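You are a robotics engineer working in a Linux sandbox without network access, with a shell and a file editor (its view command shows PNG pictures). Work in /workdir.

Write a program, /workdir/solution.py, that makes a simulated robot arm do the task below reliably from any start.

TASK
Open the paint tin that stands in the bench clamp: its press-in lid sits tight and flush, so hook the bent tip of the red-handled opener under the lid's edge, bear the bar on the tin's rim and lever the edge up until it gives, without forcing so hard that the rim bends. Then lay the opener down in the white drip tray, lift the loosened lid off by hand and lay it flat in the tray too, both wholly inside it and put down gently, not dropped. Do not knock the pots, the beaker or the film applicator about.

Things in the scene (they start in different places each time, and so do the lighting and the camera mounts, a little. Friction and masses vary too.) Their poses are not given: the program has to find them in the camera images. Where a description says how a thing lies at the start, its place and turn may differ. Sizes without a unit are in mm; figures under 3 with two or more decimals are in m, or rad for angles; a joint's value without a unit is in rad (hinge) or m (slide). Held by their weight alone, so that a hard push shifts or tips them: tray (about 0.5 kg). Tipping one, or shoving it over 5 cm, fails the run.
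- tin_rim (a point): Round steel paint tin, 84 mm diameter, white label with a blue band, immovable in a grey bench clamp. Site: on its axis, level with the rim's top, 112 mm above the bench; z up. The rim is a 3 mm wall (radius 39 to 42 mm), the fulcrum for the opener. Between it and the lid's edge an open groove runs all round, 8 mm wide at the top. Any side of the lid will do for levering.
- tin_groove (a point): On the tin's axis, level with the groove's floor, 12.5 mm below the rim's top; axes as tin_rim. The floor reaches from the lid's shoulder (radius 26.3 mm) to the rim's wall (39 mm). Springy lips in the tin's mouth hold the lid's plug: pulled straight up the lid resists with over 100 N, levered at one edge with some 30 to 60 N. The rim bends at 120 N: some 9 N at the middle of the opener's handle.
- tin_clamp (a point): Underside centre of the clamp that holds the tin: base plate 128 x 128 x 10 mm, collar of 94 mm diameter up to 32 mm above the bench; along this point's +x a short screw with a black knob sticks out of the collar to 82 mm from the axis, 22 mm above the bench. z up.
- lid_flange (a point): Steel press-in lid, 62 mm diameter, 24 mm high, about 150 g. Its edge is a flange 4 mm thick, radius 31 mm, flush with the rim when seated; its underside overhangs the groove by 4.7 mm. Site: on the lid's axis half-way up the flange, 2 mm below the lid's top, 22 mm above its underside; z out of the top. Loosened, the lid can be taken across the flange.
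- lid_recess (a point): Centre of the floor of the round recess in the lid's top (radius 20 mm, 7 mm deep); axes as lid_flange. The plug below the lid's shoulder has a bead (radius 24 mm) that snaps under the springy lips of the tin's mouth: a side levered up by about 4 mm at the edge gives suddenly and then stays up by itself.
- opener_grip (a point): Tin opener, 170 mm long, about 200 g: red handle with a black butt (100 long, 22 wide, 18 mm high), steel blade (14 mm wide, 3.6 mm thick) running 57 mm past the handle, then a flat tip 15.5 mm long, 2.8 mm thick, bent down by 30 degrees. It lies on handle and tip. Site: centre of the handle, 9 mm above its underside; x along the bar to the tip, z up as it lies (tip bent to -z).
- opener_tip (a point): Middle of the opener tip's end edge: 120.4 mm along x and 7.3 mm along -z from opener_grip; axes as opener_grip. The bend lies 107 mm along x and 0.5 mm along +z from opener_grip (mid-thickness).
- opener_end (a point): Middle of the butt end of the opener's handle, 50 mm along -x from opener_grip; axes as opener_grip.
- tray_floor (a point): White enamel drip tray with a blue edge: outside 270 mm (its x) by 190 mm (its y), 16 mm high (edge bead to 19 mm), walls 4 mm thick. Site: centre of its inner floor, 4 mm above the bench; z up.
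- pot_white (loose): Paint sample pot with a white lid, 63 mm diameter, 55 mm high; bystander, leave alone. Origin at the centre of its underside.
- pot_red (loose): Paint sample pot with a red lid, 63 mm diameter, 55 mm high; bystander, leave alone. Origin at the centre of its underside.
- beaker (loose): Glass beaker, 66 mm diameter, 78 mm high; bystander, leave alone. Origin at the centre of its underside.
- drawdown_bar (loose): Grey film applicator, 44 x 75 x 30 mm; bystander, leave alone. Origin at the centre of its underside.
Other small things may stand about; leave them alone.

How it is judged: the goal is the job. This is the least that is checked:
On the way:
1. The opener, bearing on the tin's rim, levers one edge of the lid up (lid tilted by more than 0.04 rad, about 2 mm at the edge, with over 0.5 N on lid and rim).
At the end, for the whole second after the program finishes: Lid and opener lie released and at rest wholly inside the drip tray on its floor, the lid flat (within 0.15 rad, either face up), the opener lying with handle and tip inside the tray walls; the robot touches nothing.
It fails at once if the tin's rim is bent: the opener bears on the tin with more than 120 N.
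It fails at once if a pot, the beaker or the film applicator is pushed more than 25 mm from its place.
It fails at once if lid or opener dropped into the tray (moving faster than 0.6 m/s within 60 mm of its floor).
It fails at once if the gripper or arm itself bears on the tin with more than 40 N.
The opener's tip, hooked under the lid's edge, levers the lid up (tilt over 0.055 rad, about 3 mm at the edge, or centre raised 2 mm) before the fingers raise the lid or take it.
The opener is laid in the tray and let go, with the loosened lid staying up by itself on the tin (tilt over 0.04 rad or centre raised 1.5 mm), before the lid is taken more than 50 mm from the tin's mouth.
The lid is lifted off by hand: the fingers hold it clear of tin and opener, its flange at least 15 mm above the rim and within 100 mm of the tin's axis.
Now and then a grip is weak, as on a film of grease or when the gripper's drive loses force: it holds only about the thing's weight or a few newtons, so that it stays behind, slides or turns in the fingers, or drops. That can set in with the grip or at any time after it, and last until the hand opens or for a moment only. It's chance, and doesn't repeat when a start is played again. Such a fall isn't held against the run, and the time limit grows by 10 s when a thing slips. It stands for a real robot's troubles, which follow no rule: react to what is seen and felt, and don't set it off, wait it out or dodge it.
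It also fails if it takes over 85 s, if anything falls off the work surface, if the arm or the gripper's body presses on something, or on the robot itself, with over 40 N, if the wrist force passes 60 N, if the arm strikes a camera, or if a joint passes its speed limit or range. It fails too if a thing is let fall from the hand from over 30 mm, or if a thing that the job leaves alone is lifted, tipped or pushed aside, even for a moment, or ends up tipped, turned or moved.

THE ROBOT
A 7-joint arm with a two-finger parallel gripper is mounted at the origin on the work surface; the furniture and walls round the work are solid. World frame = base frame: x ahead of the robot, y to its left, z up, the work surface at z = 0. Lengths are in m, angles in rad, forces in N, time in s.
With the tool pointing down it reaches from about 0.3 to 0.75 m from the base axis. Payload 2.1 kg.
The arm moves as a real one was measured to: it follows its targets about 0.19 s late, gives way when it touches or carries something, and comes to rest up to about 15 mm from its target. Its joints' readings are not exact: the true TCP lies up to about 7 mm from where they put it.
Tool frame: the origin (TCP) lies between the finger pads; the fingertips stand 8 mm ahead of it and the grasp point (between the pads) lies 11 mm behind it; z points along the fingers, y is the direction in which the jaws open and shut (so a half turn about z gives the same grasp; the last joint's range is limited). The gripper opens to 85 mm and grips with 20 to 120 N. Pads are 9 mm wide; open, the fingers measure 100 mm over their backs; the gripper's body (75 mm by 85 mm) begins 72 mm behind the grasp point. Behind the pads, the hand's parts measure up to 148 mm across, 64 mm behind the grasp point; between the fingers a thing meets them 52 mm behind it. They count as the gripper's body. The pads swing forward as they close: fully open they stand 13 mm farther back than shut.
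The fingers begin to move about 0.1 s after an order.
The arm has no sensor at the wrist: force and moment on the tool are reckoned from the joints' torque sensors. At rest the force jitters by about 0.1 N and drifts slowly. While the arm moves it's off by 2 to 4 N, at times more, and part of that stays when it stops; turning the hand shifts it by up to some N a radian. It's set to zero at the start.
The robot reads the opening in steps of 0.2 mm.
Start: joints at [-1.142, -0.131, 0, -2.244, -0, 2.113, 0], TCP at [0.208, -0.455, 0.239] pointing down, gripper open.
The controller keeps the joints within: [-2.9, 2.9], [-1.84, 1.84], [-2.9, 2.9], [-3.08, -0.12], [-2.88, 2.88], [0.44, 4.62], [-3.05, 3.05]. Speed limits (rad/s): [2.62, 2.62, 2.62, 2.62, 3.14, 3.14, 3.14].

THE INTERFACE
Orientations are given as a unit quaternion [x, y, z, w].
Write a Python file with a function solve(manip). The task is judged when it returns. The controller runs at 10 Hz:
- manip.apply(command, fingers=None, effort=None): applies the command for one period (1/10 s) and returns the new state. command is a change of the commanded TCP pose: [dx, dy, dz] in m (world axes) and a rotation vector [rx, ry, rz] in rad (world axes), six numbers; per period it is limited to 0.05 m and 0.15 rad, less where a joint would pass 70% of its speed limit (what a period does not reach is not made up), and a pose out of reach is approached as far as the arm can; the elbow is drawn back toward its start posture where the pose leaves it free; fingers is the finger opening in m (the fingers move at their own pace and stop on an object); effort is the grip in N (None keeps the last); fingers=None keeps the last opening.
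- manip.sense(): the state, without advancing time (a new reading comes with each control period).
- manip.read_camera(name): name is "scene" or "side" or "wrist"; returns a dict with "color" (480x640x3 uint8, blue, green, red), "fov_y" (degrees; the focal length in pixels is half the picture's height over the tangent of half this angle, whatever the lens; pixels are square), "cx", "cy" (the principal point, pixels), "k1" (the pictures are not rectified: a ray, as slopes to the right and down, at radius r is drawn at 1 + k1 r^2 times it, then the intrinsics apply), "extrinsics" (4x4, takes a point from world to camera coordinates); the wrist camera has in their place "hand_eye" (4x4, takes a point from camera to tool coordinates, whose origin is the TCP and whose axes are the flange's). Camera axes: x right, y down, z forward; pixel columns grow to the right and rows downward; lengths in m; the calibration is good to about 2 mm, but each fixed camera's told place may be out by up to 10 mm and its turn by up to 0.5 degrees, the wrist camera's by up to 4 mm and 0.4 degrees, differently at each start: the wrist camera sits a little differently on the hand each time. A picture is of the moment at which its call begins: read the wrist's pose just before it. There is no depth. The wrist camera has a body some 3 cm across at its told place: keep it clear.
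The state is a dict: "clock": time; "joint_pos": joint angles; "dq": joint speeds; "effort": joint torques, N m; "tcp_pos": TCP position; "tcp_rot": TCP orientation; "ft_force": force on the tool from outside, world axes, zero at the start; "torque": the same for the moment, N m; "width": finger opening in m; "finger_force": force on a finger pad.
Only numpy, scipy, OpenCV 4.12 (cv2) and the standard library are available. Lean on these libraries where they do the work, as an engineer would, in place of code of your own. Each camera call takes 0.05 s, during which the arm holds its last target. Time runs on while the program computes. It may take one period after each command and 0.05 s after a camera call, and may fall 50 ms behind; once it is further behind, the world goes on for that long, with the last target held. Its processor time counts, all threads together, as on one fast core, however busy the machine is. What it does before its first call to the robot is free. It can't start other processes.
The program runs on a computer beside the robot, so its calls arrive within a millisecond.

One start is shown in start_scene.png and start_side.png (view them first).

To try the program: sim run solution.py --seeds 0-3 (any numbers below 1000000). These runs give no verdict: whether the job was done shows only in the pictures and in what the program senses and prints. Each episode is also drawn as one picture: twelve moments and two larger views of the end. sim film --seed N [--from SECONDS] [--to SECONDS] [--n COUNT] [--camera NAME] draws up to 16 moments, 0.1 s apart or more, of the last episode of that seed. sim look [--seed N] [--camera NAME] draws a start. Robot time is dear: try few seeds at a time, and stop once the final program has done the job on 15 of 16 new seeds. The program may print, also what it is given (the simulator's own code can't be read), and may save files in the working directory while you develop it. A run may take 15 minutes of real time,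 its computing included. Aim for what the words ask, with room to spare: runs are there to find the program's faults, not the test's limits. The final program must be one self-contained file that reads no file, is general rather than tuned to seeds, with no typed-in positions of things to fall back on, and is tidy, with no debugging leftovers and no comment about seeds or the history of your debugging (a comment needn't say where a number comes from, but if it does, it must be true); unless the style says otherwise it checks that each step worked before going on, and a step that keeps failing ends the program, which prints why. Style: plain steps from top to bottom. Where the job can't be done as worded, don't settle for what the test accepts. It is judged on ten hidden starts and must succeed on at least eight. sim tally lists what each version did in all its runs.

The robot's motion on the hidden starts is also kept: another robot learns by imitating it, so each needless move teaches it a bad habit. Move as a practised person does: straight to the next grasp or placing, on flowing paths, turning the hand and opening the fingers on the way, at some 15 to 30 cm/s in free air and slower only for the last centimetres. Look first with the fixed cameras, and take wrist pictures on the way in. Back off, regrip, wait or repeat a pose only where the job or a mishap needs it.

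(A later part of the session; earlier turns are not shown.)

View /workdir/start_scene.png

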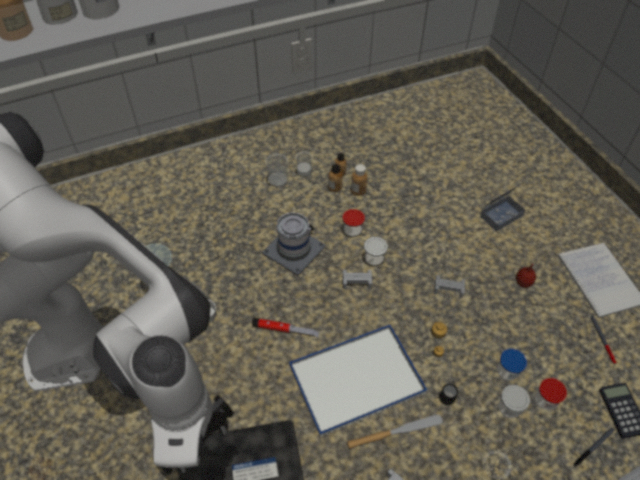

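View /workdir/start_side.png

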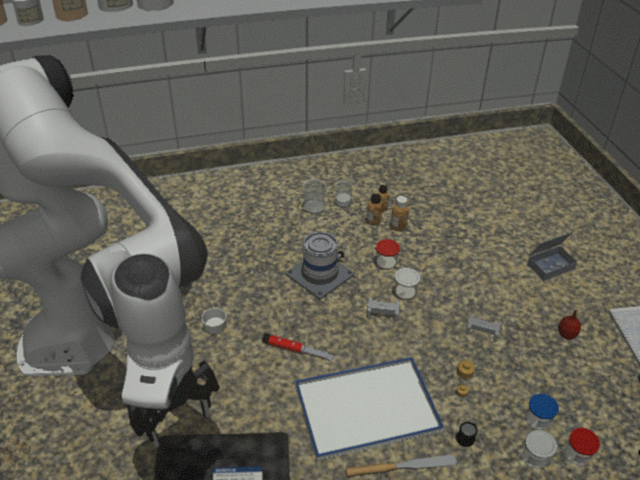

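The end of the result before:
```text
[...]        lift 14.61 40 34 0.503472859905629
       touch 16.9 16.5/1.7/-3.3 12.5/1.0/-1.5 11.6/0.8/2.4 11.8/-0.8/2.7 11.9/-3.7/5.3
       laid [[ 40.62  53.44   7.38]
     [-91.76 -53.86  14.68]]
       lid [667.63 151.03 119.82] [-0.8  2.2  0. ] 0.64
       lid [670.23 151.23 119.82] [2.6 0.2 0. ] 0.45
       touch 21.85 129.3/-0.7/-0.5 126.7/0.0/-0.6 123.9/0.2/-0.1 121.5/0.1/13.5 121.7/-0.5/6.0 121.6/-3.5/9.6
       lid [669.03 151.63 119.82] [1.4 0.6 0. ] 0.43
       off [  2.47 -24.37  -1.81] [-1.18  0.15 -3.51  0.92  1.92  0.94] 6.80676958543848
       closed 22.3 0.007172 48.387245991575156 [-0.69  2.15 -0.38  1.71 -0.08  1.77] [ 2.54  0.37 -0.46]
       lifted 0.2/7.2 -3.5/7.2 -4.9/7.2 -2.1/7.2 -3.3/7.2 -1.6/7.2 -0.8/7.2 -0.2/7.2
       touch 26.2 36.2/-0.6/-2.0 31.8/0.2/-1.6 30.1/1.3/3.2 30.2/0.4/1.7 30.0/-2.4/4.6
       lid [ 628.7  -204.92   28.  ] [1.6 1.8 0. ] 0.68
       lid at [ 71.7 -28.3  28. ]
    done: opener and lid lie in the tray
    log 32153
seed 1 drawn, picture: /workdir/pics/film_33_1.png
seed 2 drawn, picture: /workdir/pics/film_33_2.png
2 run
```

```bash
cd /workdir && cp d/run_60649.pkl d/run_m.pkl; python3 show.py m; cp m.png m1.png; python3 q.py m 4.5 11 | cut -c1-130; python3 show.py 32153 14 15 16 17 18 19 20 21 22
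```

View /workdir/m1.png

View /workdir/m.png

```text
4.5 [612.31 -37.34  12.41] roll -0.27 pitch -24.57 0.002 w 31.6 ff 0.0 [11.54 -3.53 -1.3 ] [ 0.12  0.92 -0.62]
4.7 [613.34 -36.9   13.21] roll -0.20 pitch -24.75 0.002 w 17.8 ff 83.2 [10.48 -4.76 -2.69] [ 0.43  0.94 -0.64]
4.8 [613.59 -36.57  13.3 ] roll -0.17 pitch -24.72 0.002 w 17.1 ff 100.3 [10.37 -4.56 -4.12] [ 0.34  0.68 -0.68]
4.8 [613.6  -36.57  13.26] roll -0.21 pitch -24.50 0.002 w 17.1 ff 100.3 [ 9.74 -4.14 -5.16] [ 0.31  0.63 -0.65]
5.0 [613.7  -36.57  13.32] roll -0.23 pitch -24.34 0.002 w 17.1 ff 100.2 [ 9.93 -4.3  -3.3 ] [ 0.24  0.71 -0.62]
5.1 [613.79 -36.59  13.81] roll -0.25 pitch -24.40 0.002 w 17.1 ff 99.9 [11.75 -3.52 -0.31] [ 0.09  1.17 -0.59]
5.2 [614.73 -35.78  16.74] roll -0.15 pitch -24.29 0.002 w 17.1 ff 99.9 [12.45 -3.1  -0.31] [ 0.1   1.42 -0.55]
5.3 [617.44 -34.55  24.84] roll 0.18 pitch -24.06 0.002 w 17.1 ff 99.8 [12.59 -3.   -0.11] [ 0.02  1.43 -0.57]
5.5 [618.88 -35.36  46.69] roll 0.28 pitch -24.16 0.002 w 17.1 ff 99.8 [10.5  -3.32 -0.09] [ 0.05  1.27 -0.55]
5.5 [617.55 -36.29  64.76] roll 0.07 pitch -24.29 0.002 w 17.1 ff 99.9 [12.51 -1.78  1.03] [ 0.08  1.33 -0.47]
5.7 [616.18 -36.94  87.64] roll -0.15 pitch -24.36 0.002 w 17.1 ff 99.9 [12.87 -3.49  1.42] [ 0.14  1.26 -0.61]
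5.8 [615.87 -36.49 124.46] roll 0.13 pitch -24.39 0.002 w 17.1 ff 99.8 [10.44 -1.99 -0.26] [ 0.02  1.13 -0.49]
5.9 [613.41 -36.21 144.43] roll 0.19 pitch -24.25 0.002 w 17.1 ff 99.9 [13.32 -4.01 -0.43] [ 0.12  1.34 -0.64]
6.0 [611.1  -36.35 164.12] roll -0.03 pitch -24.04 0.002 w 17.1 ff 99.8 [11.36 -5.54  0.01] [ 0.19  1.27 -0.68]
6.2 [613.9  -35.7  193.09] roll 0.12 pitch -23.67 0.002 w 17.1 ff 99.8 [12.07 -3.74 -0.83] [ 0.05  1.17 -0.65]
6.2 [615.25 -34.46 207.1 ] roll 0.05 pitch -23.07 0.002 w 17.1 ff 99.9 [12.54 -3.83 -0.73] [ 0.04  1.3  -0.66]
6.3 [614.21 -33.73 218.9 ] roll -0.08 pitch -22.30 0.002 w 17.1 ff 99.8 [11.09 -5.16  0.45] [ 0.18  1.07 -0.7 ]
6.5 [614.12 -33.21 226.24] roll 0.10 pitch -21.58 0.002 w 17.1 ff 99.9 [11.33 -3.95 -1.09] [ 0.11  1.12 -0.6 ]
6.5 [615.12 -32.35 227.46] roll 0.31 pitch -20.84 0.002 w 17.1 ff 99.9 [11.89 -2.79 -0.47] [ 0.07  1.1  -0.52]
6.7 [615.96 -31.11 224.9 ] roll 0.25 pitch -20.03 0.002 w 17.1 ff 99.9 [11.63 -3.42 -0.69] [ 0.07  1.17 -0.55]
6.8 [616.7  -29.99 222.02] roll 0.11 pitch -19.17 0.002 w 17.1 ff 99.9 [10.1  -4.65  0.77] [ 0.13  1.02 -0.62]
6.8 [617.67 -29.25 220.76] roll 0.09 pitch -18.22 0.002 w 17.1 ff 99.9 [11.46 -5.4   1.05] [ 0.13  0.98 -0.7 ]
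7.0 [618.57 -28.44 221.3 ] roll 0.17 pitch -17.18 0.002 w 17.1 ff 99.9 [10.19 -5.07  0.07] [ 0.09  0.98 -0.63]
7.0 [618.99 -27.04 222.58] roll 0.26 pitch -16.05 0.002 w 17.1 ff 99.9 [ 9.32 -3.47  2.03] [ 0.1   0.76 -0.54]
7.2 [619.03 -25.13 223.43] roll 0.31 pitch -14.86 0.002 w 17.1 ff 99.9 [ 7.68 -5.89  1.52] [ 0.17  0.69 -0.63]
7.2 [619.03 -23.15 223.3 ] roll 0.33 pitch -13.64 0.002 w 17.1 ff 98.7 [ 6.19 -6.64  2.1 ] [ 0.2   0.48 -0.67]
7.3 [618.64 -21.51 222.55] roll 0.23 pitch -12.47 0.002 w 16.3 ff 105.1 [ 5.79 -5.62  1.46] [ 0.12  0.61 -0.58]
7.5 [618.17 -20.52 221.81] roll 0.04 pitch -11.52 0.002 w 16.3 ff 105.2 [ 4.59 -7.49  2.75] [ 0.25  0.37 -0.69]
7.5 [620.79 -19.83 221.61] roll 0.11 pitch -10.28 0.002 w 16.3 ff 105.2 [ 4.42 -6.29  2.39] [ 0.18  0.41 -0.63]
7.7 [625.16 -18.96 221.19] roll 0.37 pitch -8.54 0.002 w 16.3 ff 105.2 [ 5.56 -4.42  2.16] [ 0.08  0.47 -0.52]
7.8 [626.33 -17.43 220.65] roll 0.48 pitch -6.90 0.002 w 16.3 ff 105.2 [ 4.99 -4.72  0.78] [ 0.1   0.52 -0.53]
7.8 [624.39 -15.74 220.8 ] roll 0.44 pitch -5.56 0.002 w 16.3 ff 105.2 [ 3.13 -6.18  2.41] [ 0.18  0.27 -0.57]
8.0 [622.58 -14.59 221.91] roll 0.40 pitch -4.15 0.002 w 16.3 ff 105.2 [ 3.81 -3.89  1.52] [ 0.08  0.27 -0.41]
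8.1 [622.31 -13.86 223.24] roll 0.37 pitch -2.54 0.002 w 16.3 ff 105.2 [ 1.24 -4.36  1.75] [ 0.06  0.16 -0.39]
8.2 [622.62 -11.77 223.72] roll 0.12 pitch -1.03 0.002 w 16.3 ff 105.2 [ 1.28 -5.41  1.12] [ 0.09  0.17 -0.49]
8.2 [622.64  -7.86 223.02] roll -0.33 pitch 0.10 0.002 w 16.3 ff 105.2 [-1.35 -4.25  2.27] [ 0.09 -0.03 -0.32]
8.3 [622.59  -5.42 221.85] roll -0.35 pitch 1.22 0.002 w 16.3 ff 105.2 [-0.06 -1.87  2.16] [ 0.06 -0.04 -0.16]
8.4 [622.88  -6.08 221.2 ] roll 0.18 pitch 2.81 0.002 w 16.3 ff 105.2 [-0.88 -2.99  3.19] [ 0.08 -0.15 -0.21]
8.6 [623.62  -6.25 221.32] roll 0.42 pitch 4.43 0.002 w 16.3 ff 105.1 [-1.23 -1.75  1.04] [ 0.   -0.01 -0.13]
8.7 [624.48  -4.8  221.87] roll 0.34 pitch 5.76 0.002 w 16.3 ff 105.2 [-1.18 -0.95  1.67] [ 0.02 -0.14 -0.06]
8.8 [624.98  -2.89 222.49] roll 0.18 pitch 7.01 0.002 w 16.3 ff 105.1 [-1.73 -1.48  1.77] [ 0.02 -0.21 -0.08]
8.8 [625.48  -1.16 223.13] roll -0.22 pitch 8.29 0.002 w 16.3 ff 105.1 [-1.5  -0.28  0.16] [-0.01 -0.14  0.02]
8.9 [624.92   0.14 222.96] roll -0.40 pitch 9.35 0.002 w 16.3 ff 105.2 [-1.93  0.89  2.16] [-0.02 -0.32  0.09]
9.1 [624.05   0.88 222.68] roll -0.04 pitch 10.30 0.002 w 16.3 ff 105.1 [-1.29 -0.23  1.83] [-0.03 -0.3  -0.02]
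9.2 [625.37   1.54 222.81] roll 0.19 pitch 11.34 0.002 w 16.3 ff 105.1 [0.73 0.59 0.38] [-0.04 -0.19  0.02]
9.2 [628.14   2.4  222.81] roll 0.12 pitch 12.38 0.002 w 16.3 ff 105.1 [-1.5   0.9   0.69] [ 0.01 -0.3   0.15]
9.3 [629.87   3.44 222.18] roll 0.08 pitch 13.32 0.002 w 16.3 ff 105.1 [-2.04  2.08  0.3 ] [-0.02 -0.32  0.23]
9.4 [630.07   4.44 221.42] roll 0.16 pitch 14.16 0.002 w 16.3 ff 105.1 [-0.48  1.56  1.4 ] [ 0.01 -0.37  0.14]
9.6 [629.94   5.32 221.26] roll 0.20 pitch 14.89 0.002 w 16.3 ff 105.1 [-1.38  1.81  0.58] [-0.03 -0.35  0.17]
9.7 [630.16   6.16 221.74] roll 0.15 pitch 15.46 0.002 w 16.3 ff 105.1 [-0.68  1.86 -0.15] [-0.04 -0.3   0.19]
9.8 [630.87   6.74 222.56] roll 0.02 pitch 16.11 0.002 w 16.3 ff 105.1 [ 0.23  3.92 -0.1 ] [-0.09 -0.36  0.33]
9.9 [630.85   6.54 222.66] roll -0.02 pitch 16.50 0.002 w 16.3 ff 105.1 [-0.16  4.48  1.23] [-0.08 -0.46  0.38]
10.0 [630.46   6.29 222.51] roll -0.02 pitch 16.93 0.002 w 16.3 ff 105.1 [0.14 3.69 2.21] [-0.02 -0.49  0.3 ]
10.1 [630.56   6.33 222.22] roll -0.05 pitch 17.20 0.002 w 16.3 ff 105.2 [0.25 3.08 1.43] [-0.05 -0.45  0.23]
10.2 [630.88   6.43 221.87] roll -0.08 pitch 17.25 0.002 w 16.3 ff 105.2 [0.27 2.45 1.27] [-0.06 -0.43  0.19]
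10.3 [630.87   6.48 221.86] roll -0.08 pitch 17.25 0.002 w 16.3 ff 105.2 [0.36 2.37 1.36] [-0.02 -0.47  0.19]
10.4 [630.86   7.02 221.8 ] roll -0.07 pitch 17.23 0.002 w 16.3 ff 105.2 [0.6  2.29 0.97] [-0.04 -0.42  0.18]
10.5 [630.83   8.03 221.69] roll 0.12 pitch 17.17 0.002 w 16.3 ff 105.2 [-0.81  1.9  -0.23] [-0.06 -0.38  0.19]
10.6 [631.46   8.84 221.13] roll 0.26 pitch 16.80 0.002 w 16.3 ff 105.2 [-1.74  1.6   1.19] [-0.   -0.52  0.2 ]
10.7 [631.97   8.47 220.55] roll 0.27 pitch 16.14 0.002 w 16.3 ff 105.2 [-1.14  1.93  1.56] [ 0.01 -0.52  0.2 ]
10.8 [631.46   6.72 220.65] roll 0.26 pitch 15.47 0.002 w 16.3 ff 105.2 [-0.5   0.99  0.79] [ 0.   -0.37  0.08]
10.9 [630.3    4.46 221.51] roll 0.26 pitch 14.90 0.002 w 16.3 ff 105.2 [-1.44  0.37  0.85] [ 0.01 -0.37  0.05]
```

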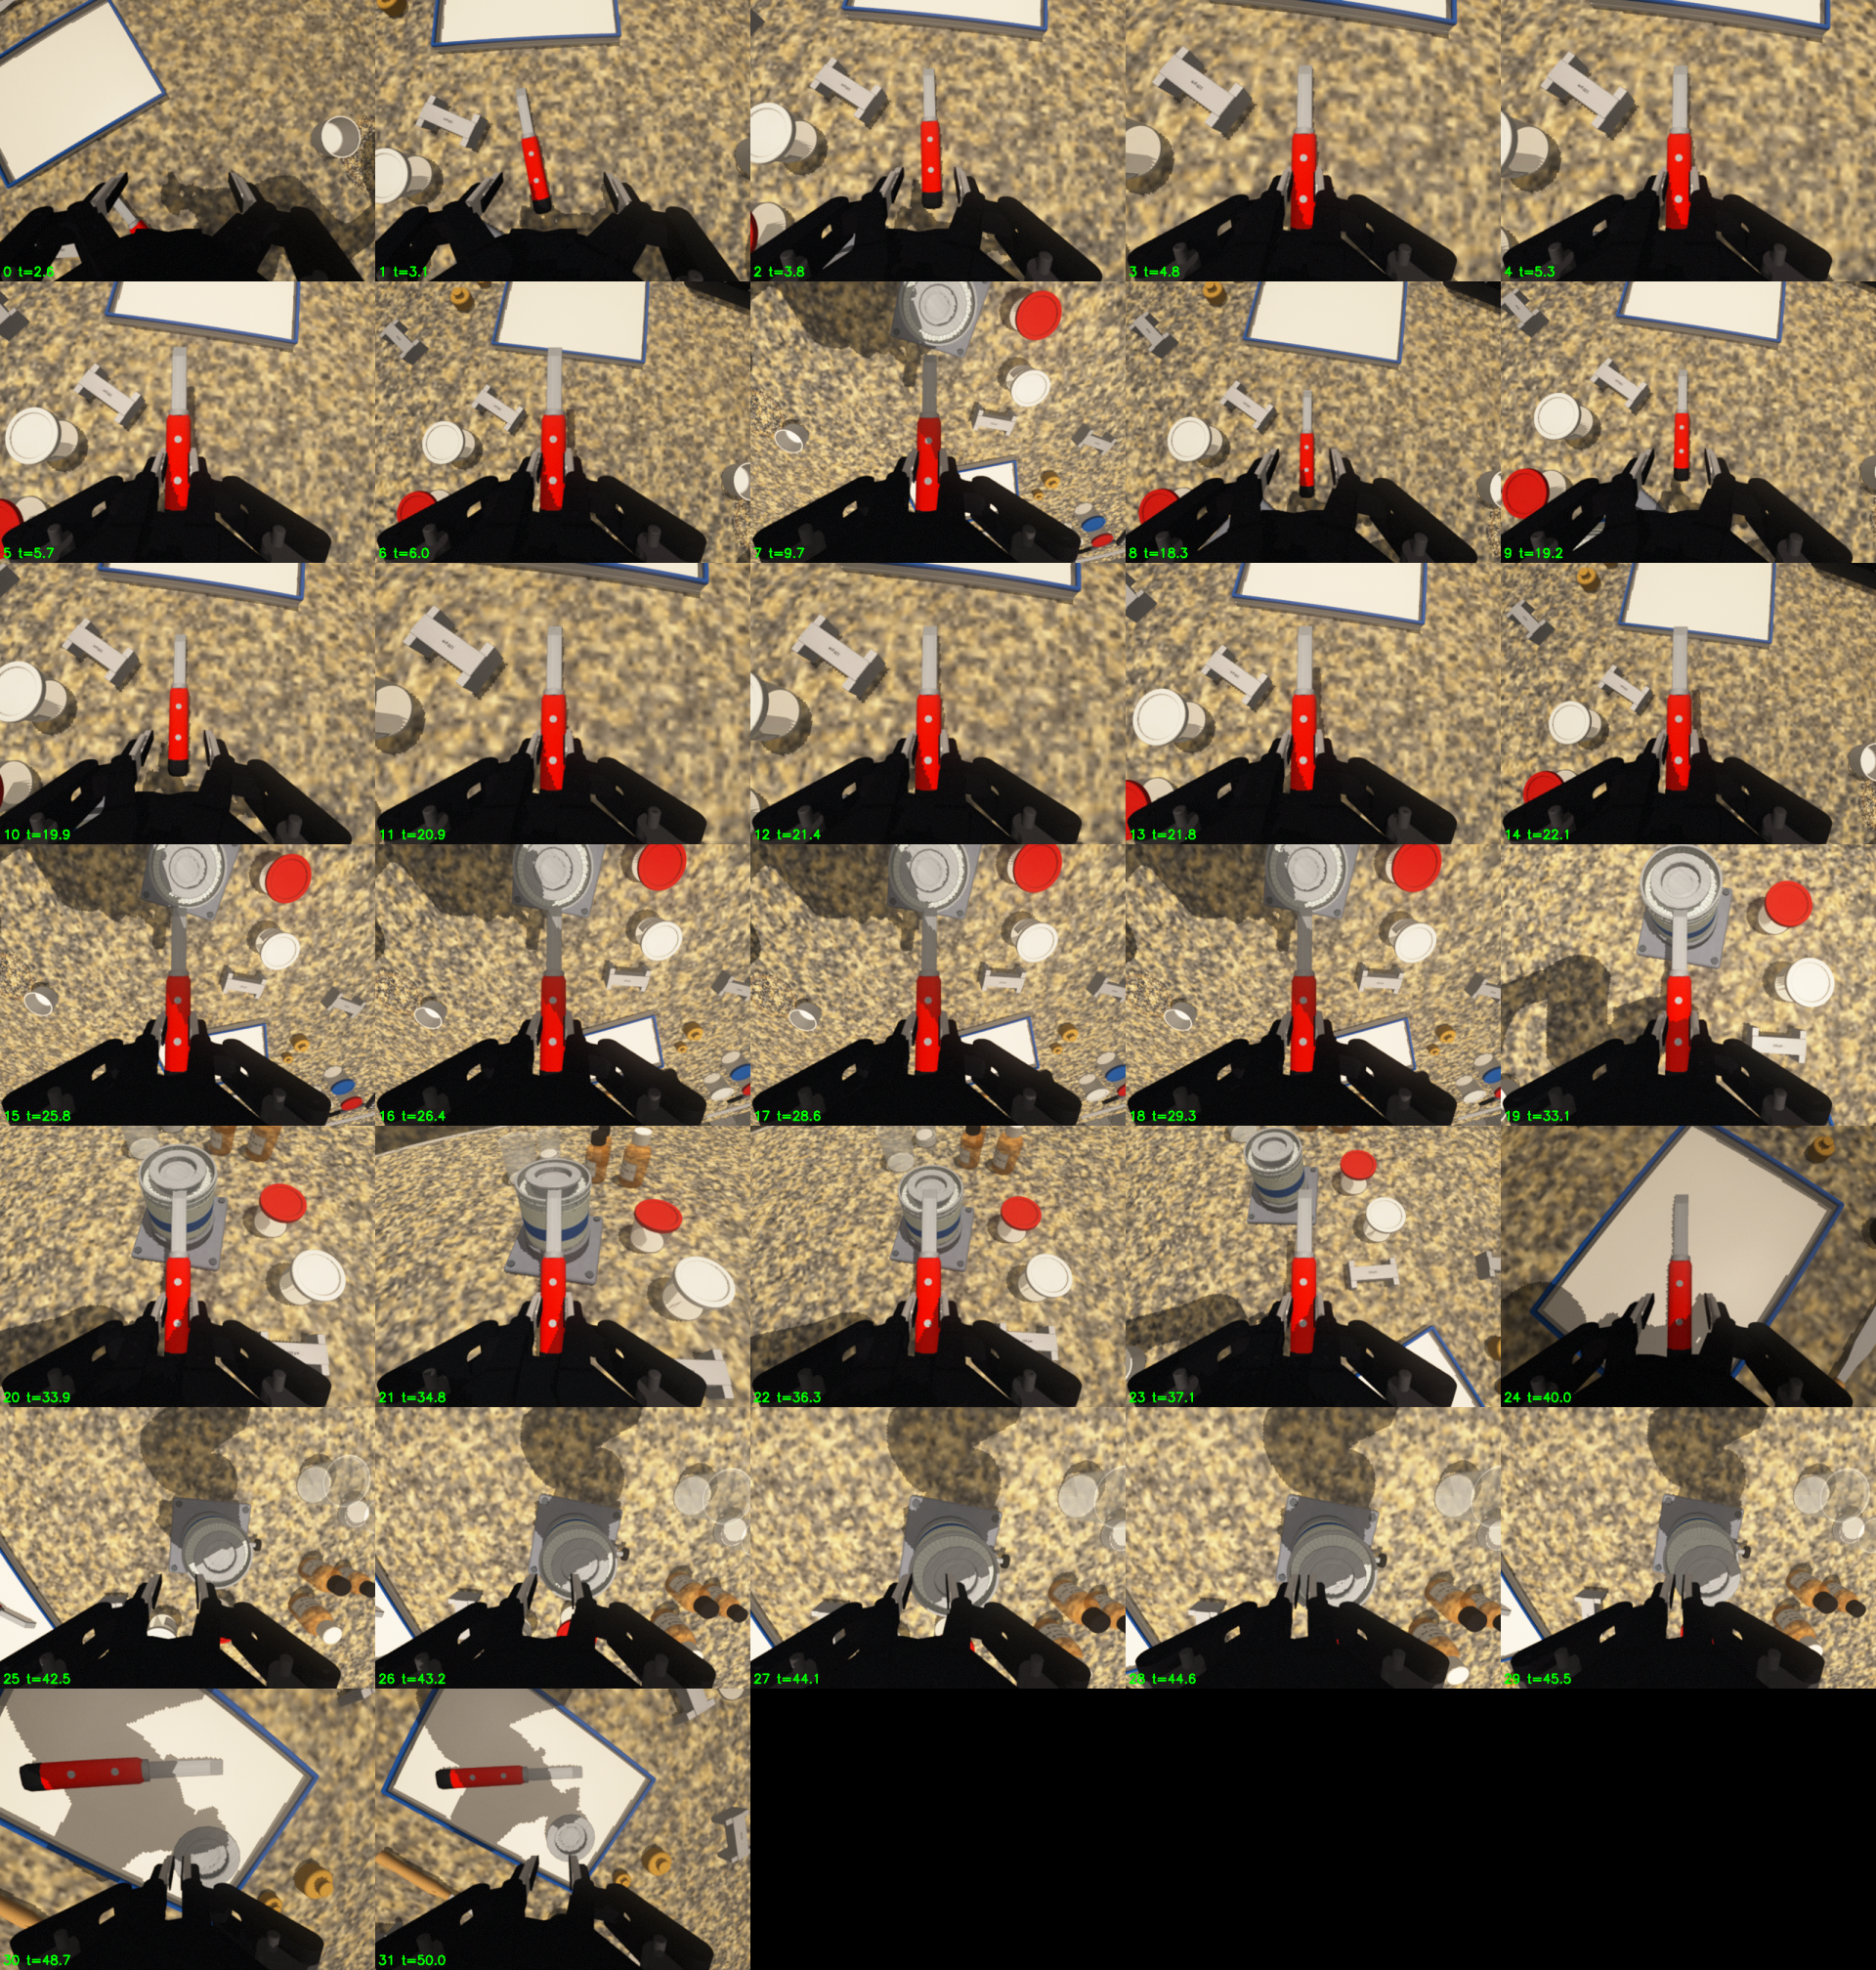

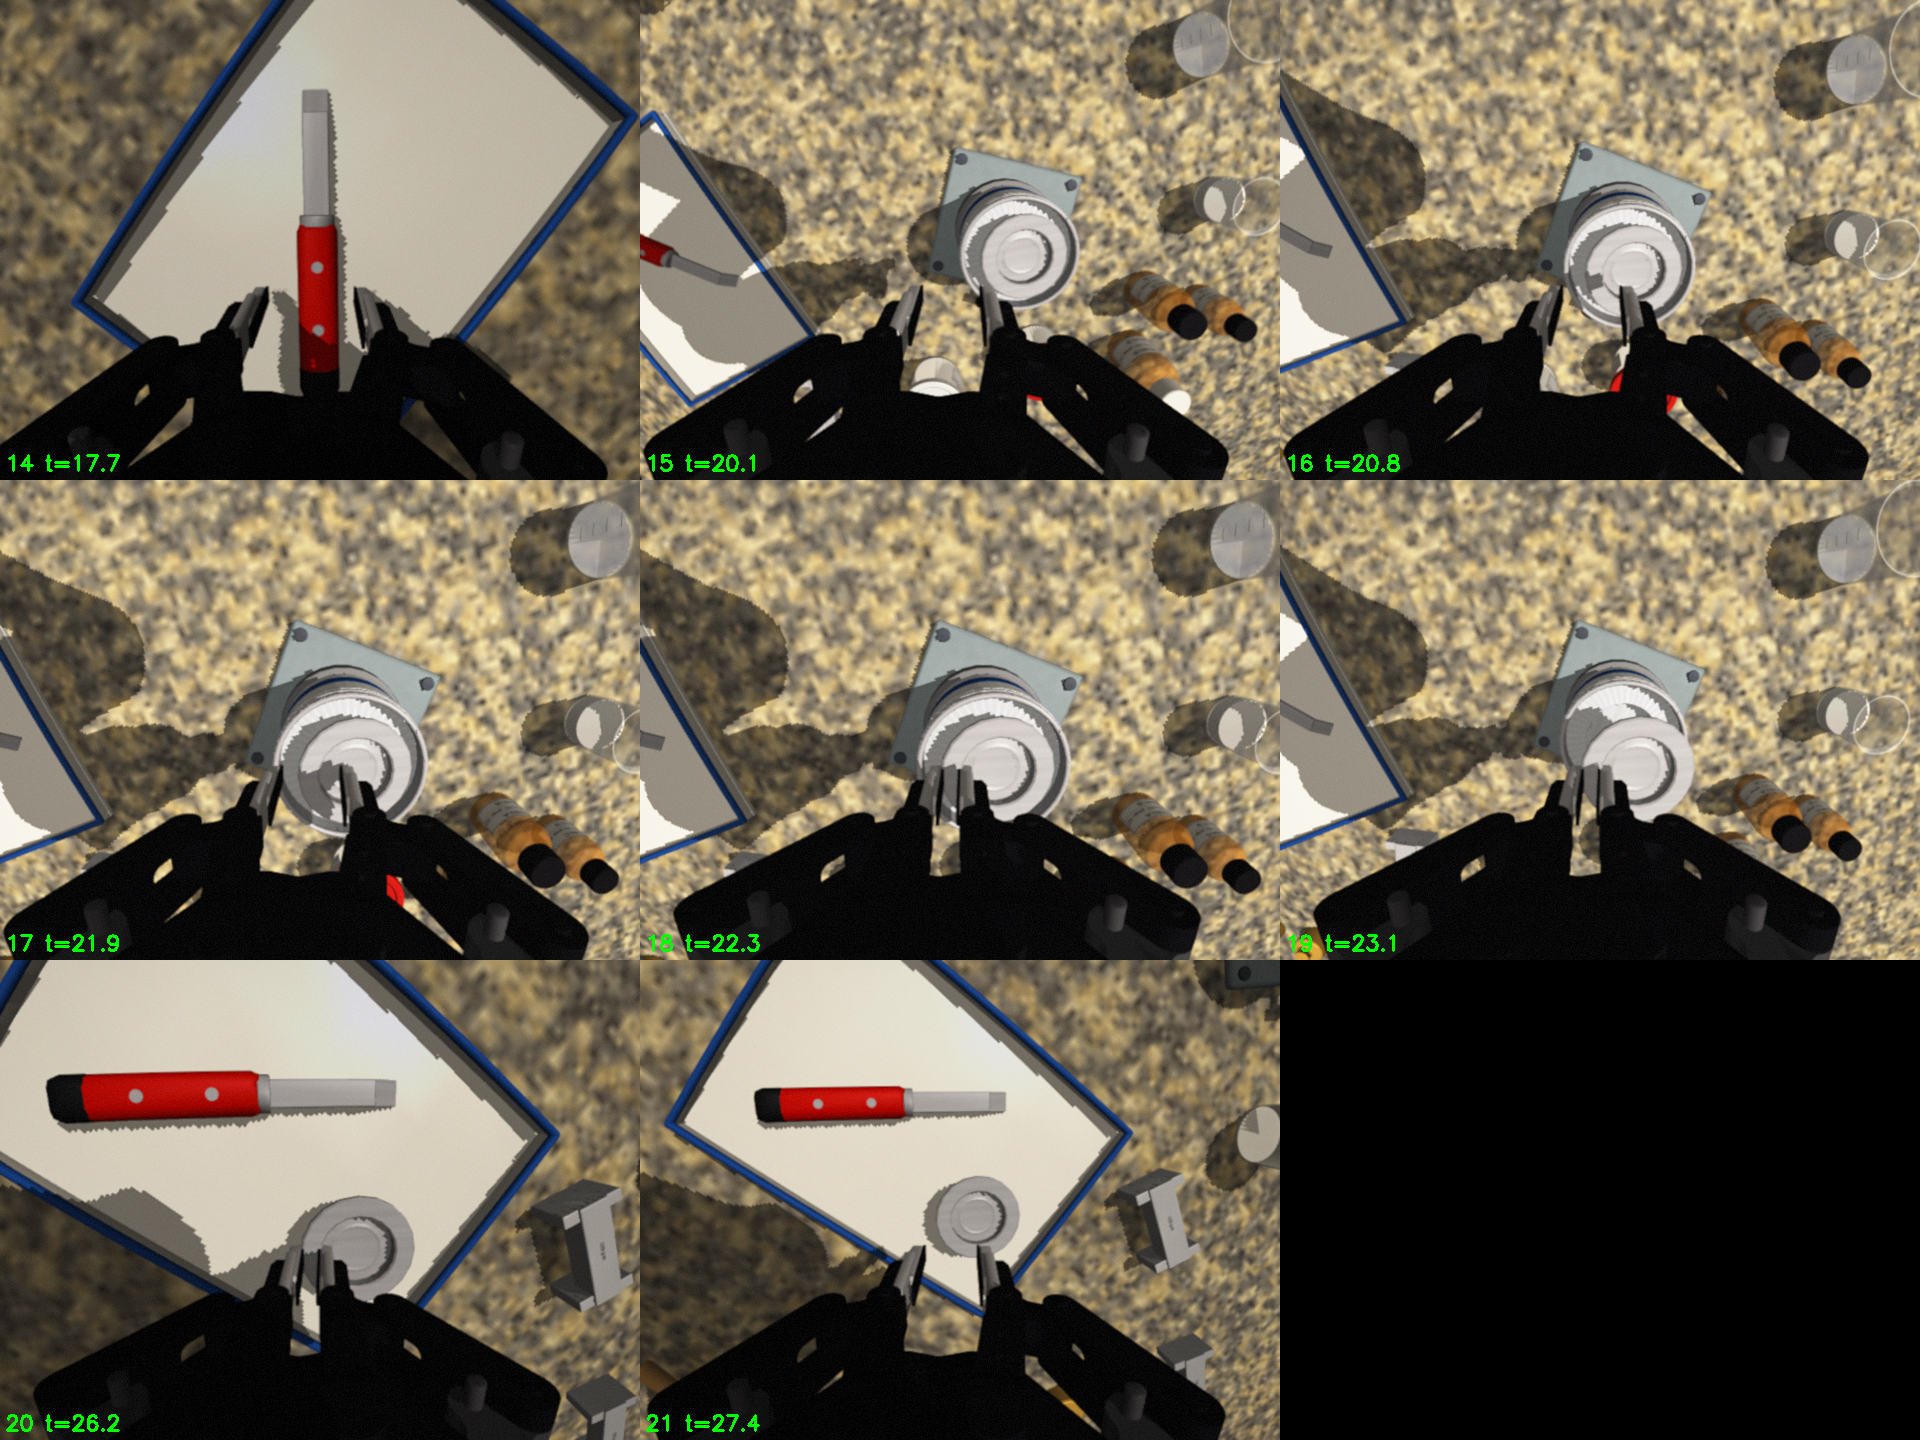

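```bash
cd /workdir && cat > q3.py <<'E'
exec(open('dev.py').read()); exec(open('off.py').read())
def go(k,t,tin,rel):
    log,pics=load(k); tin=np.array(tin)/1000; h=azimuth(tin)+LEVER_SIDE; B=bar_rot(h,0)
    S=[l[3] for l in log]; s=min(S,key=lambda s:abs(s['clock']-t))
    R=Rot.from_quat(s['tcp_rot']).as_matrix(); tt=R.T@(tin+B@np.array(rel)/1000-s['tcp_pos'])
    for s in S:
        if t-2.2<s['clock']<t+.5:
            R=Rot.from_quat(s['tcp_rot']).as_matrix(); print('%.1f'%s['clock'],(s['tcp_pos']+R@tt-tin)@B*1000,np.array(s['ft_force'])@B)
    print()
go('m',27.65,[665.43,116.1,112.45],[-31.88,-0.62,0.72])
go('m',30.95,[665.66,116.39,112.19],[-30.94,-0.26,-9.89])
go('32153',8.95,[668.43,148.83,114.82],[-31.41,-1.34,-10.65])
E
OMP_NUM_THREADS=1 timeout 100 python3 q3.py
```

```text
25.6 [-37.72  12.56  35.26] [ 0.05  1.28 -2.93]
25.6 [-37.06   7.95  33.94] [ 0.18  1.86 -2.25]
25.8 [-36.51   3.65  33.51] [ 0.95  0.72 -1.49]
25.9 [-36.45  -1.83  33.39] [ 1.38  3.22 -1.68]
26.0 [-37.11  -4.14  32.92] [ 0.43  1.4  -0.97]
26.1 [-37.84  -5.05  31.43] [-0.46  1.45 -1.88]
26.2 [-37.39  -5.1   29.34] [ 0.33  2.96 -2.14]
26.3 [-35.91  -4.2   27.45] [-0.39  1.95 -1.81]
26.4 [-34.18  -2.47  25.29] [ 0.06  2.22 -2.17]
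26.6 [-32.36  -0.02  20.78] [-0.91  1.91 -2.17]
26.6 [-31.89   0.56  17.77] [-0.64  2.04 -0.59]
26.8 [-31.69   1.02  14.91] [-1.04  2.44 -1.2 ]
26.9 [-32.04   1.45  12.91] [-0.76  2.27 -0.62]
26.9 [-32.37   1.22  12.09] [-0.62  2.23 -1.27]
27.1 [-31.73   0.73  11.48] [-0.38  2.38 -0.59]
27.1 [-30.79   0.56   9.82] [-1.36  1.71 -1.38]
27.2 [-30.39   0.72   7.03] [-0.74  2.13 -1.7 ]
27.4 [-30.59   0.64   3.77] [-0.24  2.55 -1.4 ]
27.4 [-31.8    0.11   1.41] [-0.48  3.38  0.7 ]
27.6 [-31.96  -0.55   1.25] [-1.14  3.57  1.4 ]
27.6 [-31.88  -0.62   0.72] [-2.33  3.89  3.6 ]
27.8 [-32.24  -0.82  -0.61] [-0.5   2.64 -0.43]
27.9 [-30.88   0.5   -2.85] [ 0.62  2.97 -2.27]
27.9 [-28.92   0.76  -1.65] [ 0.04  3.23 -3.02]
28.1 [-29.27   0.04   2.02] [-0.41  1.65 -2.74]

28.8 [-34.12  -1.41  22.71] [-0.3   1.65 -2.24]
28.9 [-33.62  -0.87  22.4 ] [ 0.55  1.82 -2.6 ]
29.0 [-32.9   -0.21  22.08] [ 0.98  1.61 -2.31]
29.1 [-32.82   0.39  21.52] [ 1.51  1.5  -2.66]
29.2 [-33.42   0.9   20.69] [ 1.4   1.36 -2.47]
29.3 [-33.83   0.91  19.6 ] [ 1.28  2.45 -2.24]
29.4 [-33.65   0.82  17.78] [ 0.48  2.26 -1.92]
29.6 [-33.51   1.21  16.79] [ 1.19  1.96 -1.15]
29.6 [-33.56   1.47  15.82] [ 0.61  2.13 -1.12]
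29.8 [-33.43   1.25  14.93] [ 0.26  2.27 -1.29]
29.9 [-32.97   0.74  13.84] [ 0.24  2.2  -1.51]
29.9 [-32.71   0.35  11.94] [ 0.49  2.21 -1.4 ]
30.1 [-32.78   0.25   9.18] [-0.74  3.31 -0.56]
30.1 [-32.9    0.27   6.32] [-0.16  3.56 -0.76]
30.2 [-32.67   0.4    3.84] [ 1.3   3.37 -1.33]
30.4 [-32.37   0.51   1.53] [ 1.07  3.32 -1.22]
30.4 [-32.28   0.48  -1.  ] [ 2.66  2.4  -1.27]
30.6 [-31.99   0.6   -3.96] [ 2.15  2.76 -1.21]
30.6 [-31.63   0.66  -7.13] [ 1.83  3.04 -1.31]
30.8 [-31.35   0.39  -9.72] [1.75 3.54 0.95]
30.9 [-31.19  -0.06  -9.92] [1.66 3.15 1.94]
30.9 [-30.94  -0.26  -9.89] [1.44 2.92 1.74]
31.1 [-30.77  -0.44 -10.09] [0.92 2.94 1.77]
31.1 [-30.75  -0.45 -10.04] [1.4  3.12 1.58]
31.2 [-30.59  -0.53  -9.68] [1.89 3.1  0.27]
31.4 [-30.66  -1.32  -9.37] [ 1.25  2.93 -0.08]

6.8 [-33.79  10.58  31.29] [-0.82 -1.47 -3.06]
6.9 [-34.84   7.55  29.07] [-0.72  0.08 -2.24]
7.0 [-35.94   5.17  27.91] [-1.32  0.28 -1.11]
7.1 [-35.23   4.15  26.42] [-1.79  1.21 -1.58]
7.2 [-35.76   3.73  24.76] [-1.29  2.17 -0.95]
7.3 [-37.25   3.04  22.8 ] [-1.63  2.02 -0.81]
7.5 [-36.93   1.03  18.41] [-0.54  1.3  -1.85]
7.5 [-35.47   0.29  15.24] [-1.84  1.75 -1.6 ]
7.7 [-34.02  -0.1   12.35] [-1.79  1.43 -2.22]
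7.8 [-33.66  -0.31  10.59] [-1.67  0.71 -2.99]
7.8 [-33.65  -0.52  10.31] [-1.44  1.19 -2.54]
8.0 [-33.04  -0.67  10.19] [-2.    0.99 -2.25]
8.1 [-32.15  -0.75   9.39] [-1.16  0.28 -1.77]
8.2 [-31.92  -0.73   7.26] [-1.58  0.63 -1.24]
8.2 [-32.69  -0.97   4.08] [-1.15  1.3  -1.58]
8.3 [-33.29  -1.27   0.54] [-1.37  0.68 -1.91]
8.4 [-32.47  -0.89  -2.79] [-1.01 -1.09 -2.23]
8.6 [-31.07  -0.24  -5.64] [-1.9  -0.21 -2.57]
8.7 [-30.51  -0.18  -8.04] [-2.37 -0.47 -1.92]
8.8 [-31.22  -0.8  -10.08] [-2.35 -0.17 -1.36]
8.8 [-31.79  -1.28 -10.73] [-2.47 -0.28  0.42]
8.9 [-31.41  -1.34 -10.65] [-2.48 -0.91  0.16]
9.1 [-30.89  -1.36 -10.81] [-2.64 -0.93  0.56]
9.2 [-30.9   -1.13 -10.73] [-2.38 -1.31 -0.18]
9.2 [-30.55  -1.17 -10.3 ] [-2.33 -1.09 -1.16]
9.3 [-30.11  -1.24  -9.85] [-2.04 -0.81 -0.85]
```

```bash
cd /workdir && python3 z.py 32153 270,450,210,370,5 18 19 20 && cp m.png m1.png && python3 z.py m 270,450,210,370,5 28 29 30 && python3 -c "
import cv2,numpy as np
cv2.imwrite('m.png',np.vstack([cv2.imread('m1.png'),cv2.imread('m.png')])[::1,:])"; python3 q.py 32153 21.5 23.5 | cut -c1-140;python3 q.py 32153 25.7 27 | cut -c1-140
```

View /workdir/m.png

```text
21.6 [663.49 126.79 123.94] roll 0.34 pitch 0.20 0.03 w 30.0 ff 0.0 [ 0.08 -1.22  0.11] [-0.05 -0.02  0.01]
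21.6 [663.78 127.35 121.55] roll 0.22 pitch 0.14 0.03 w 30.0 ff 7.5 [ -3.29   1.66 -13.53] [-0.83 -1.25  0.01]
21.8 [664.07 127.71 121.73] roll 0.02 pitch 0.12 0.03 w 30.0 ff 2.5 [-1.37  0.82 -5.96] [-0.58 -0.41  0.01]
21.9 [664.09 127.63 121.62] roll -0.03 pitch 0.09 0.03 w 30.0 ff 4.6 [-2.    0.99 -9.61] [-0.52 -0.78  0.01]
22.0 [664.08 127.67 121.61] roll 0.19 pitch 0.21 0.0 w 30.0 ff 4.3 [-1.24  1.37 -8.75] [-0.54 -0.73 -0.05]
22.1 [663.88 123.98 122.55] roll 0.40 pitch 0.19 0.0 w 16.6 ff 0.0 [ 1.43  0.08 -0.05] [-0.04 -0.03 -0.09]
22.2 [663.58 125.71 122.61] roll 0.09 pitch 0.03 0.0 w 7.2 ff 48.5 [ 1.26 -1.3  -0.11] [-0.22  0.41  0.05]
22.3 [663.46 126.1  122.51] roll 0.13 pitch 0.03 0.0 w 7.2 ff 48.4 [ 2.31 -1.12  0.46] [-0.25  0.55  0.04]
22.4 [663.53 126.04 122.3 ] roll 0.28 pitch 0.12 0.0 w 7.2 ff 48.6 [ 2.14 -0.64 -0.24] [-0.15  0.47  0.01]
22.6 [663.66 126.2  122.71] roll 0.25 pitch 0.14 0.0 w 7.2 ff 48.2 [ 2.29 -0.25  3.5 ] [-0.16  0.45 -0.  ]
22.6 [663.88 126.31 123.64] roll 0.13 pitch 0.15 0.0 w 7.2 ff 48.1 [0.34 0.92 4.88] [-0.47  0.08  0.01]
22.8 [663.52 125.69 126.41] roll 0.10 pitch 0.06 0.0 w 7.2 ff 48.8 [0.35 0.99 2.13] [-0.15 -0.11 -0.06]
22.9 [664.34 127.01 134.24] roll -0.11 pitch 0.09 0.0 w 7.2 ff 48.8 [-0.41 -0.77  3.28] [-0.02  0.01  0.05]
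22.9 [665.12 128.35 144.99] roll -0.15 pitch 0.19 0.0 w 7.2 ff 48.8 [ 0.61 -1.1   1.62] [-0.09 -0.05 -0.04]
23.1 [665.29 128.71 155.33] roll -0.02 pitch 0.32 0.0 w 7.2 ff 48.8 [-1.04 -0.24  0.77] [-0.08  0.01  0.09]
23.1 [664.71 128.36 163.17] roll 0.09 pitch 0.33 0.0 w 7.2 ff 48.8 [-0.65  0.42  0.21] [-0.09 -0.01  0.03]
23.3 [663.78 127.98 170.67] roll -0.01 pitch 0.17 0.0 w 7.2 ff 48.8 [-1.13 -1.08  0.88] [-0.11  0.01  0.09]
23.4 [663.47 127.24 173.7 ] roll -0.09 pitch 0.14 0.0 w 7.2 ff 48.8 [-1.64 -1.23  1.42] [-0.07 -0.01  0.1 ]
25.8 [ 608.92 -223.61   38.14] roll -7.93 pitch 0.06 0.0 w 7.2 ff 48.7 [ 0.62 -0.27  2.05] [-0.35 -0.03 -0.06]
25.9 [ 608.57 -224.08   33.73] roll -7.98 pitch 0.03 0.0 w 7.2 ff 48.7 [ 1.48 -0.06  1.66] [-0.39 -0.06 -0.11]
26.0 [ 608.78 -224.16   32.04] roll -8.09 pitch 0.03 0.0 w 7.2 ff 49.2 [ 0.61 -0.66 -3.16] [-0.43 -0.24 -0.07]
26.1 [ 609.56 -224.1    32.07] roll -8.22 pitch 0.13 0.0 w 7.2 ff 49.0 [ 1.48 -0.57 -1.66] [-0.38 -0.17 -0.13]
26.2 [ 610.12 -224.01   31.86] roll -8.28 pitch 0.21 0.0 w 7.2 ff 49.3 [ 1.15 -0.02 -4.63] [-0.34 -0.31 -0.15]
26.4 [ 610.92 -224.11   31.75] roll -8.35 pitch 0.35 0.027172 w 7.2 ff 49.4 [ 0.71  0.49 -5.21] [-0.23 -0.27 -0.11]
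26.4 [ 610.62 -223.99   31.07] roll -8.32 pitch 0.30 0.027172 w 20.5 ff 0.0 [1.5  0.51 0.46] [-0.19 -0.08 -0.12]
26.6 [ 610.28 -224.02   30.73] roll -8.24 pitch 0.28 0.027172 w 27.2 ff 0.0 [1.93 1.29 0.43] [-0.11 -0.09 -0.14]
26.6 [ 609.71 -224.06   30.52] roll -8.10 pitch 0.25 0.027172 w 27.2 ff 0.0 [1.9  1.83 0.06] [-0.11 -0.08 -0.17]
26.8 [ 609.15 -223.86   30.29] roll -8.01 pitch 0.17 0.027172 w 27.2 ff 0.0 [2.3  2.13 0.  ] [-0.13 -0.09 -0.2 ]
26.9 [ 608.88 -223.68   30.23] roll -7.96 pitch 0.11 0.027172 w 27.2 ff 0.0 [ 2.21  2.1  -0.46] [-0.18 -0.1  -0.18]
26.9 [ 608.65 -223.77   32.43] roll -7.88 pitch 0.07 0.027172 w 27.2 ff 0.0 [1.46 1.69 0.84] [-0.15 -0.07 -0.14]
```

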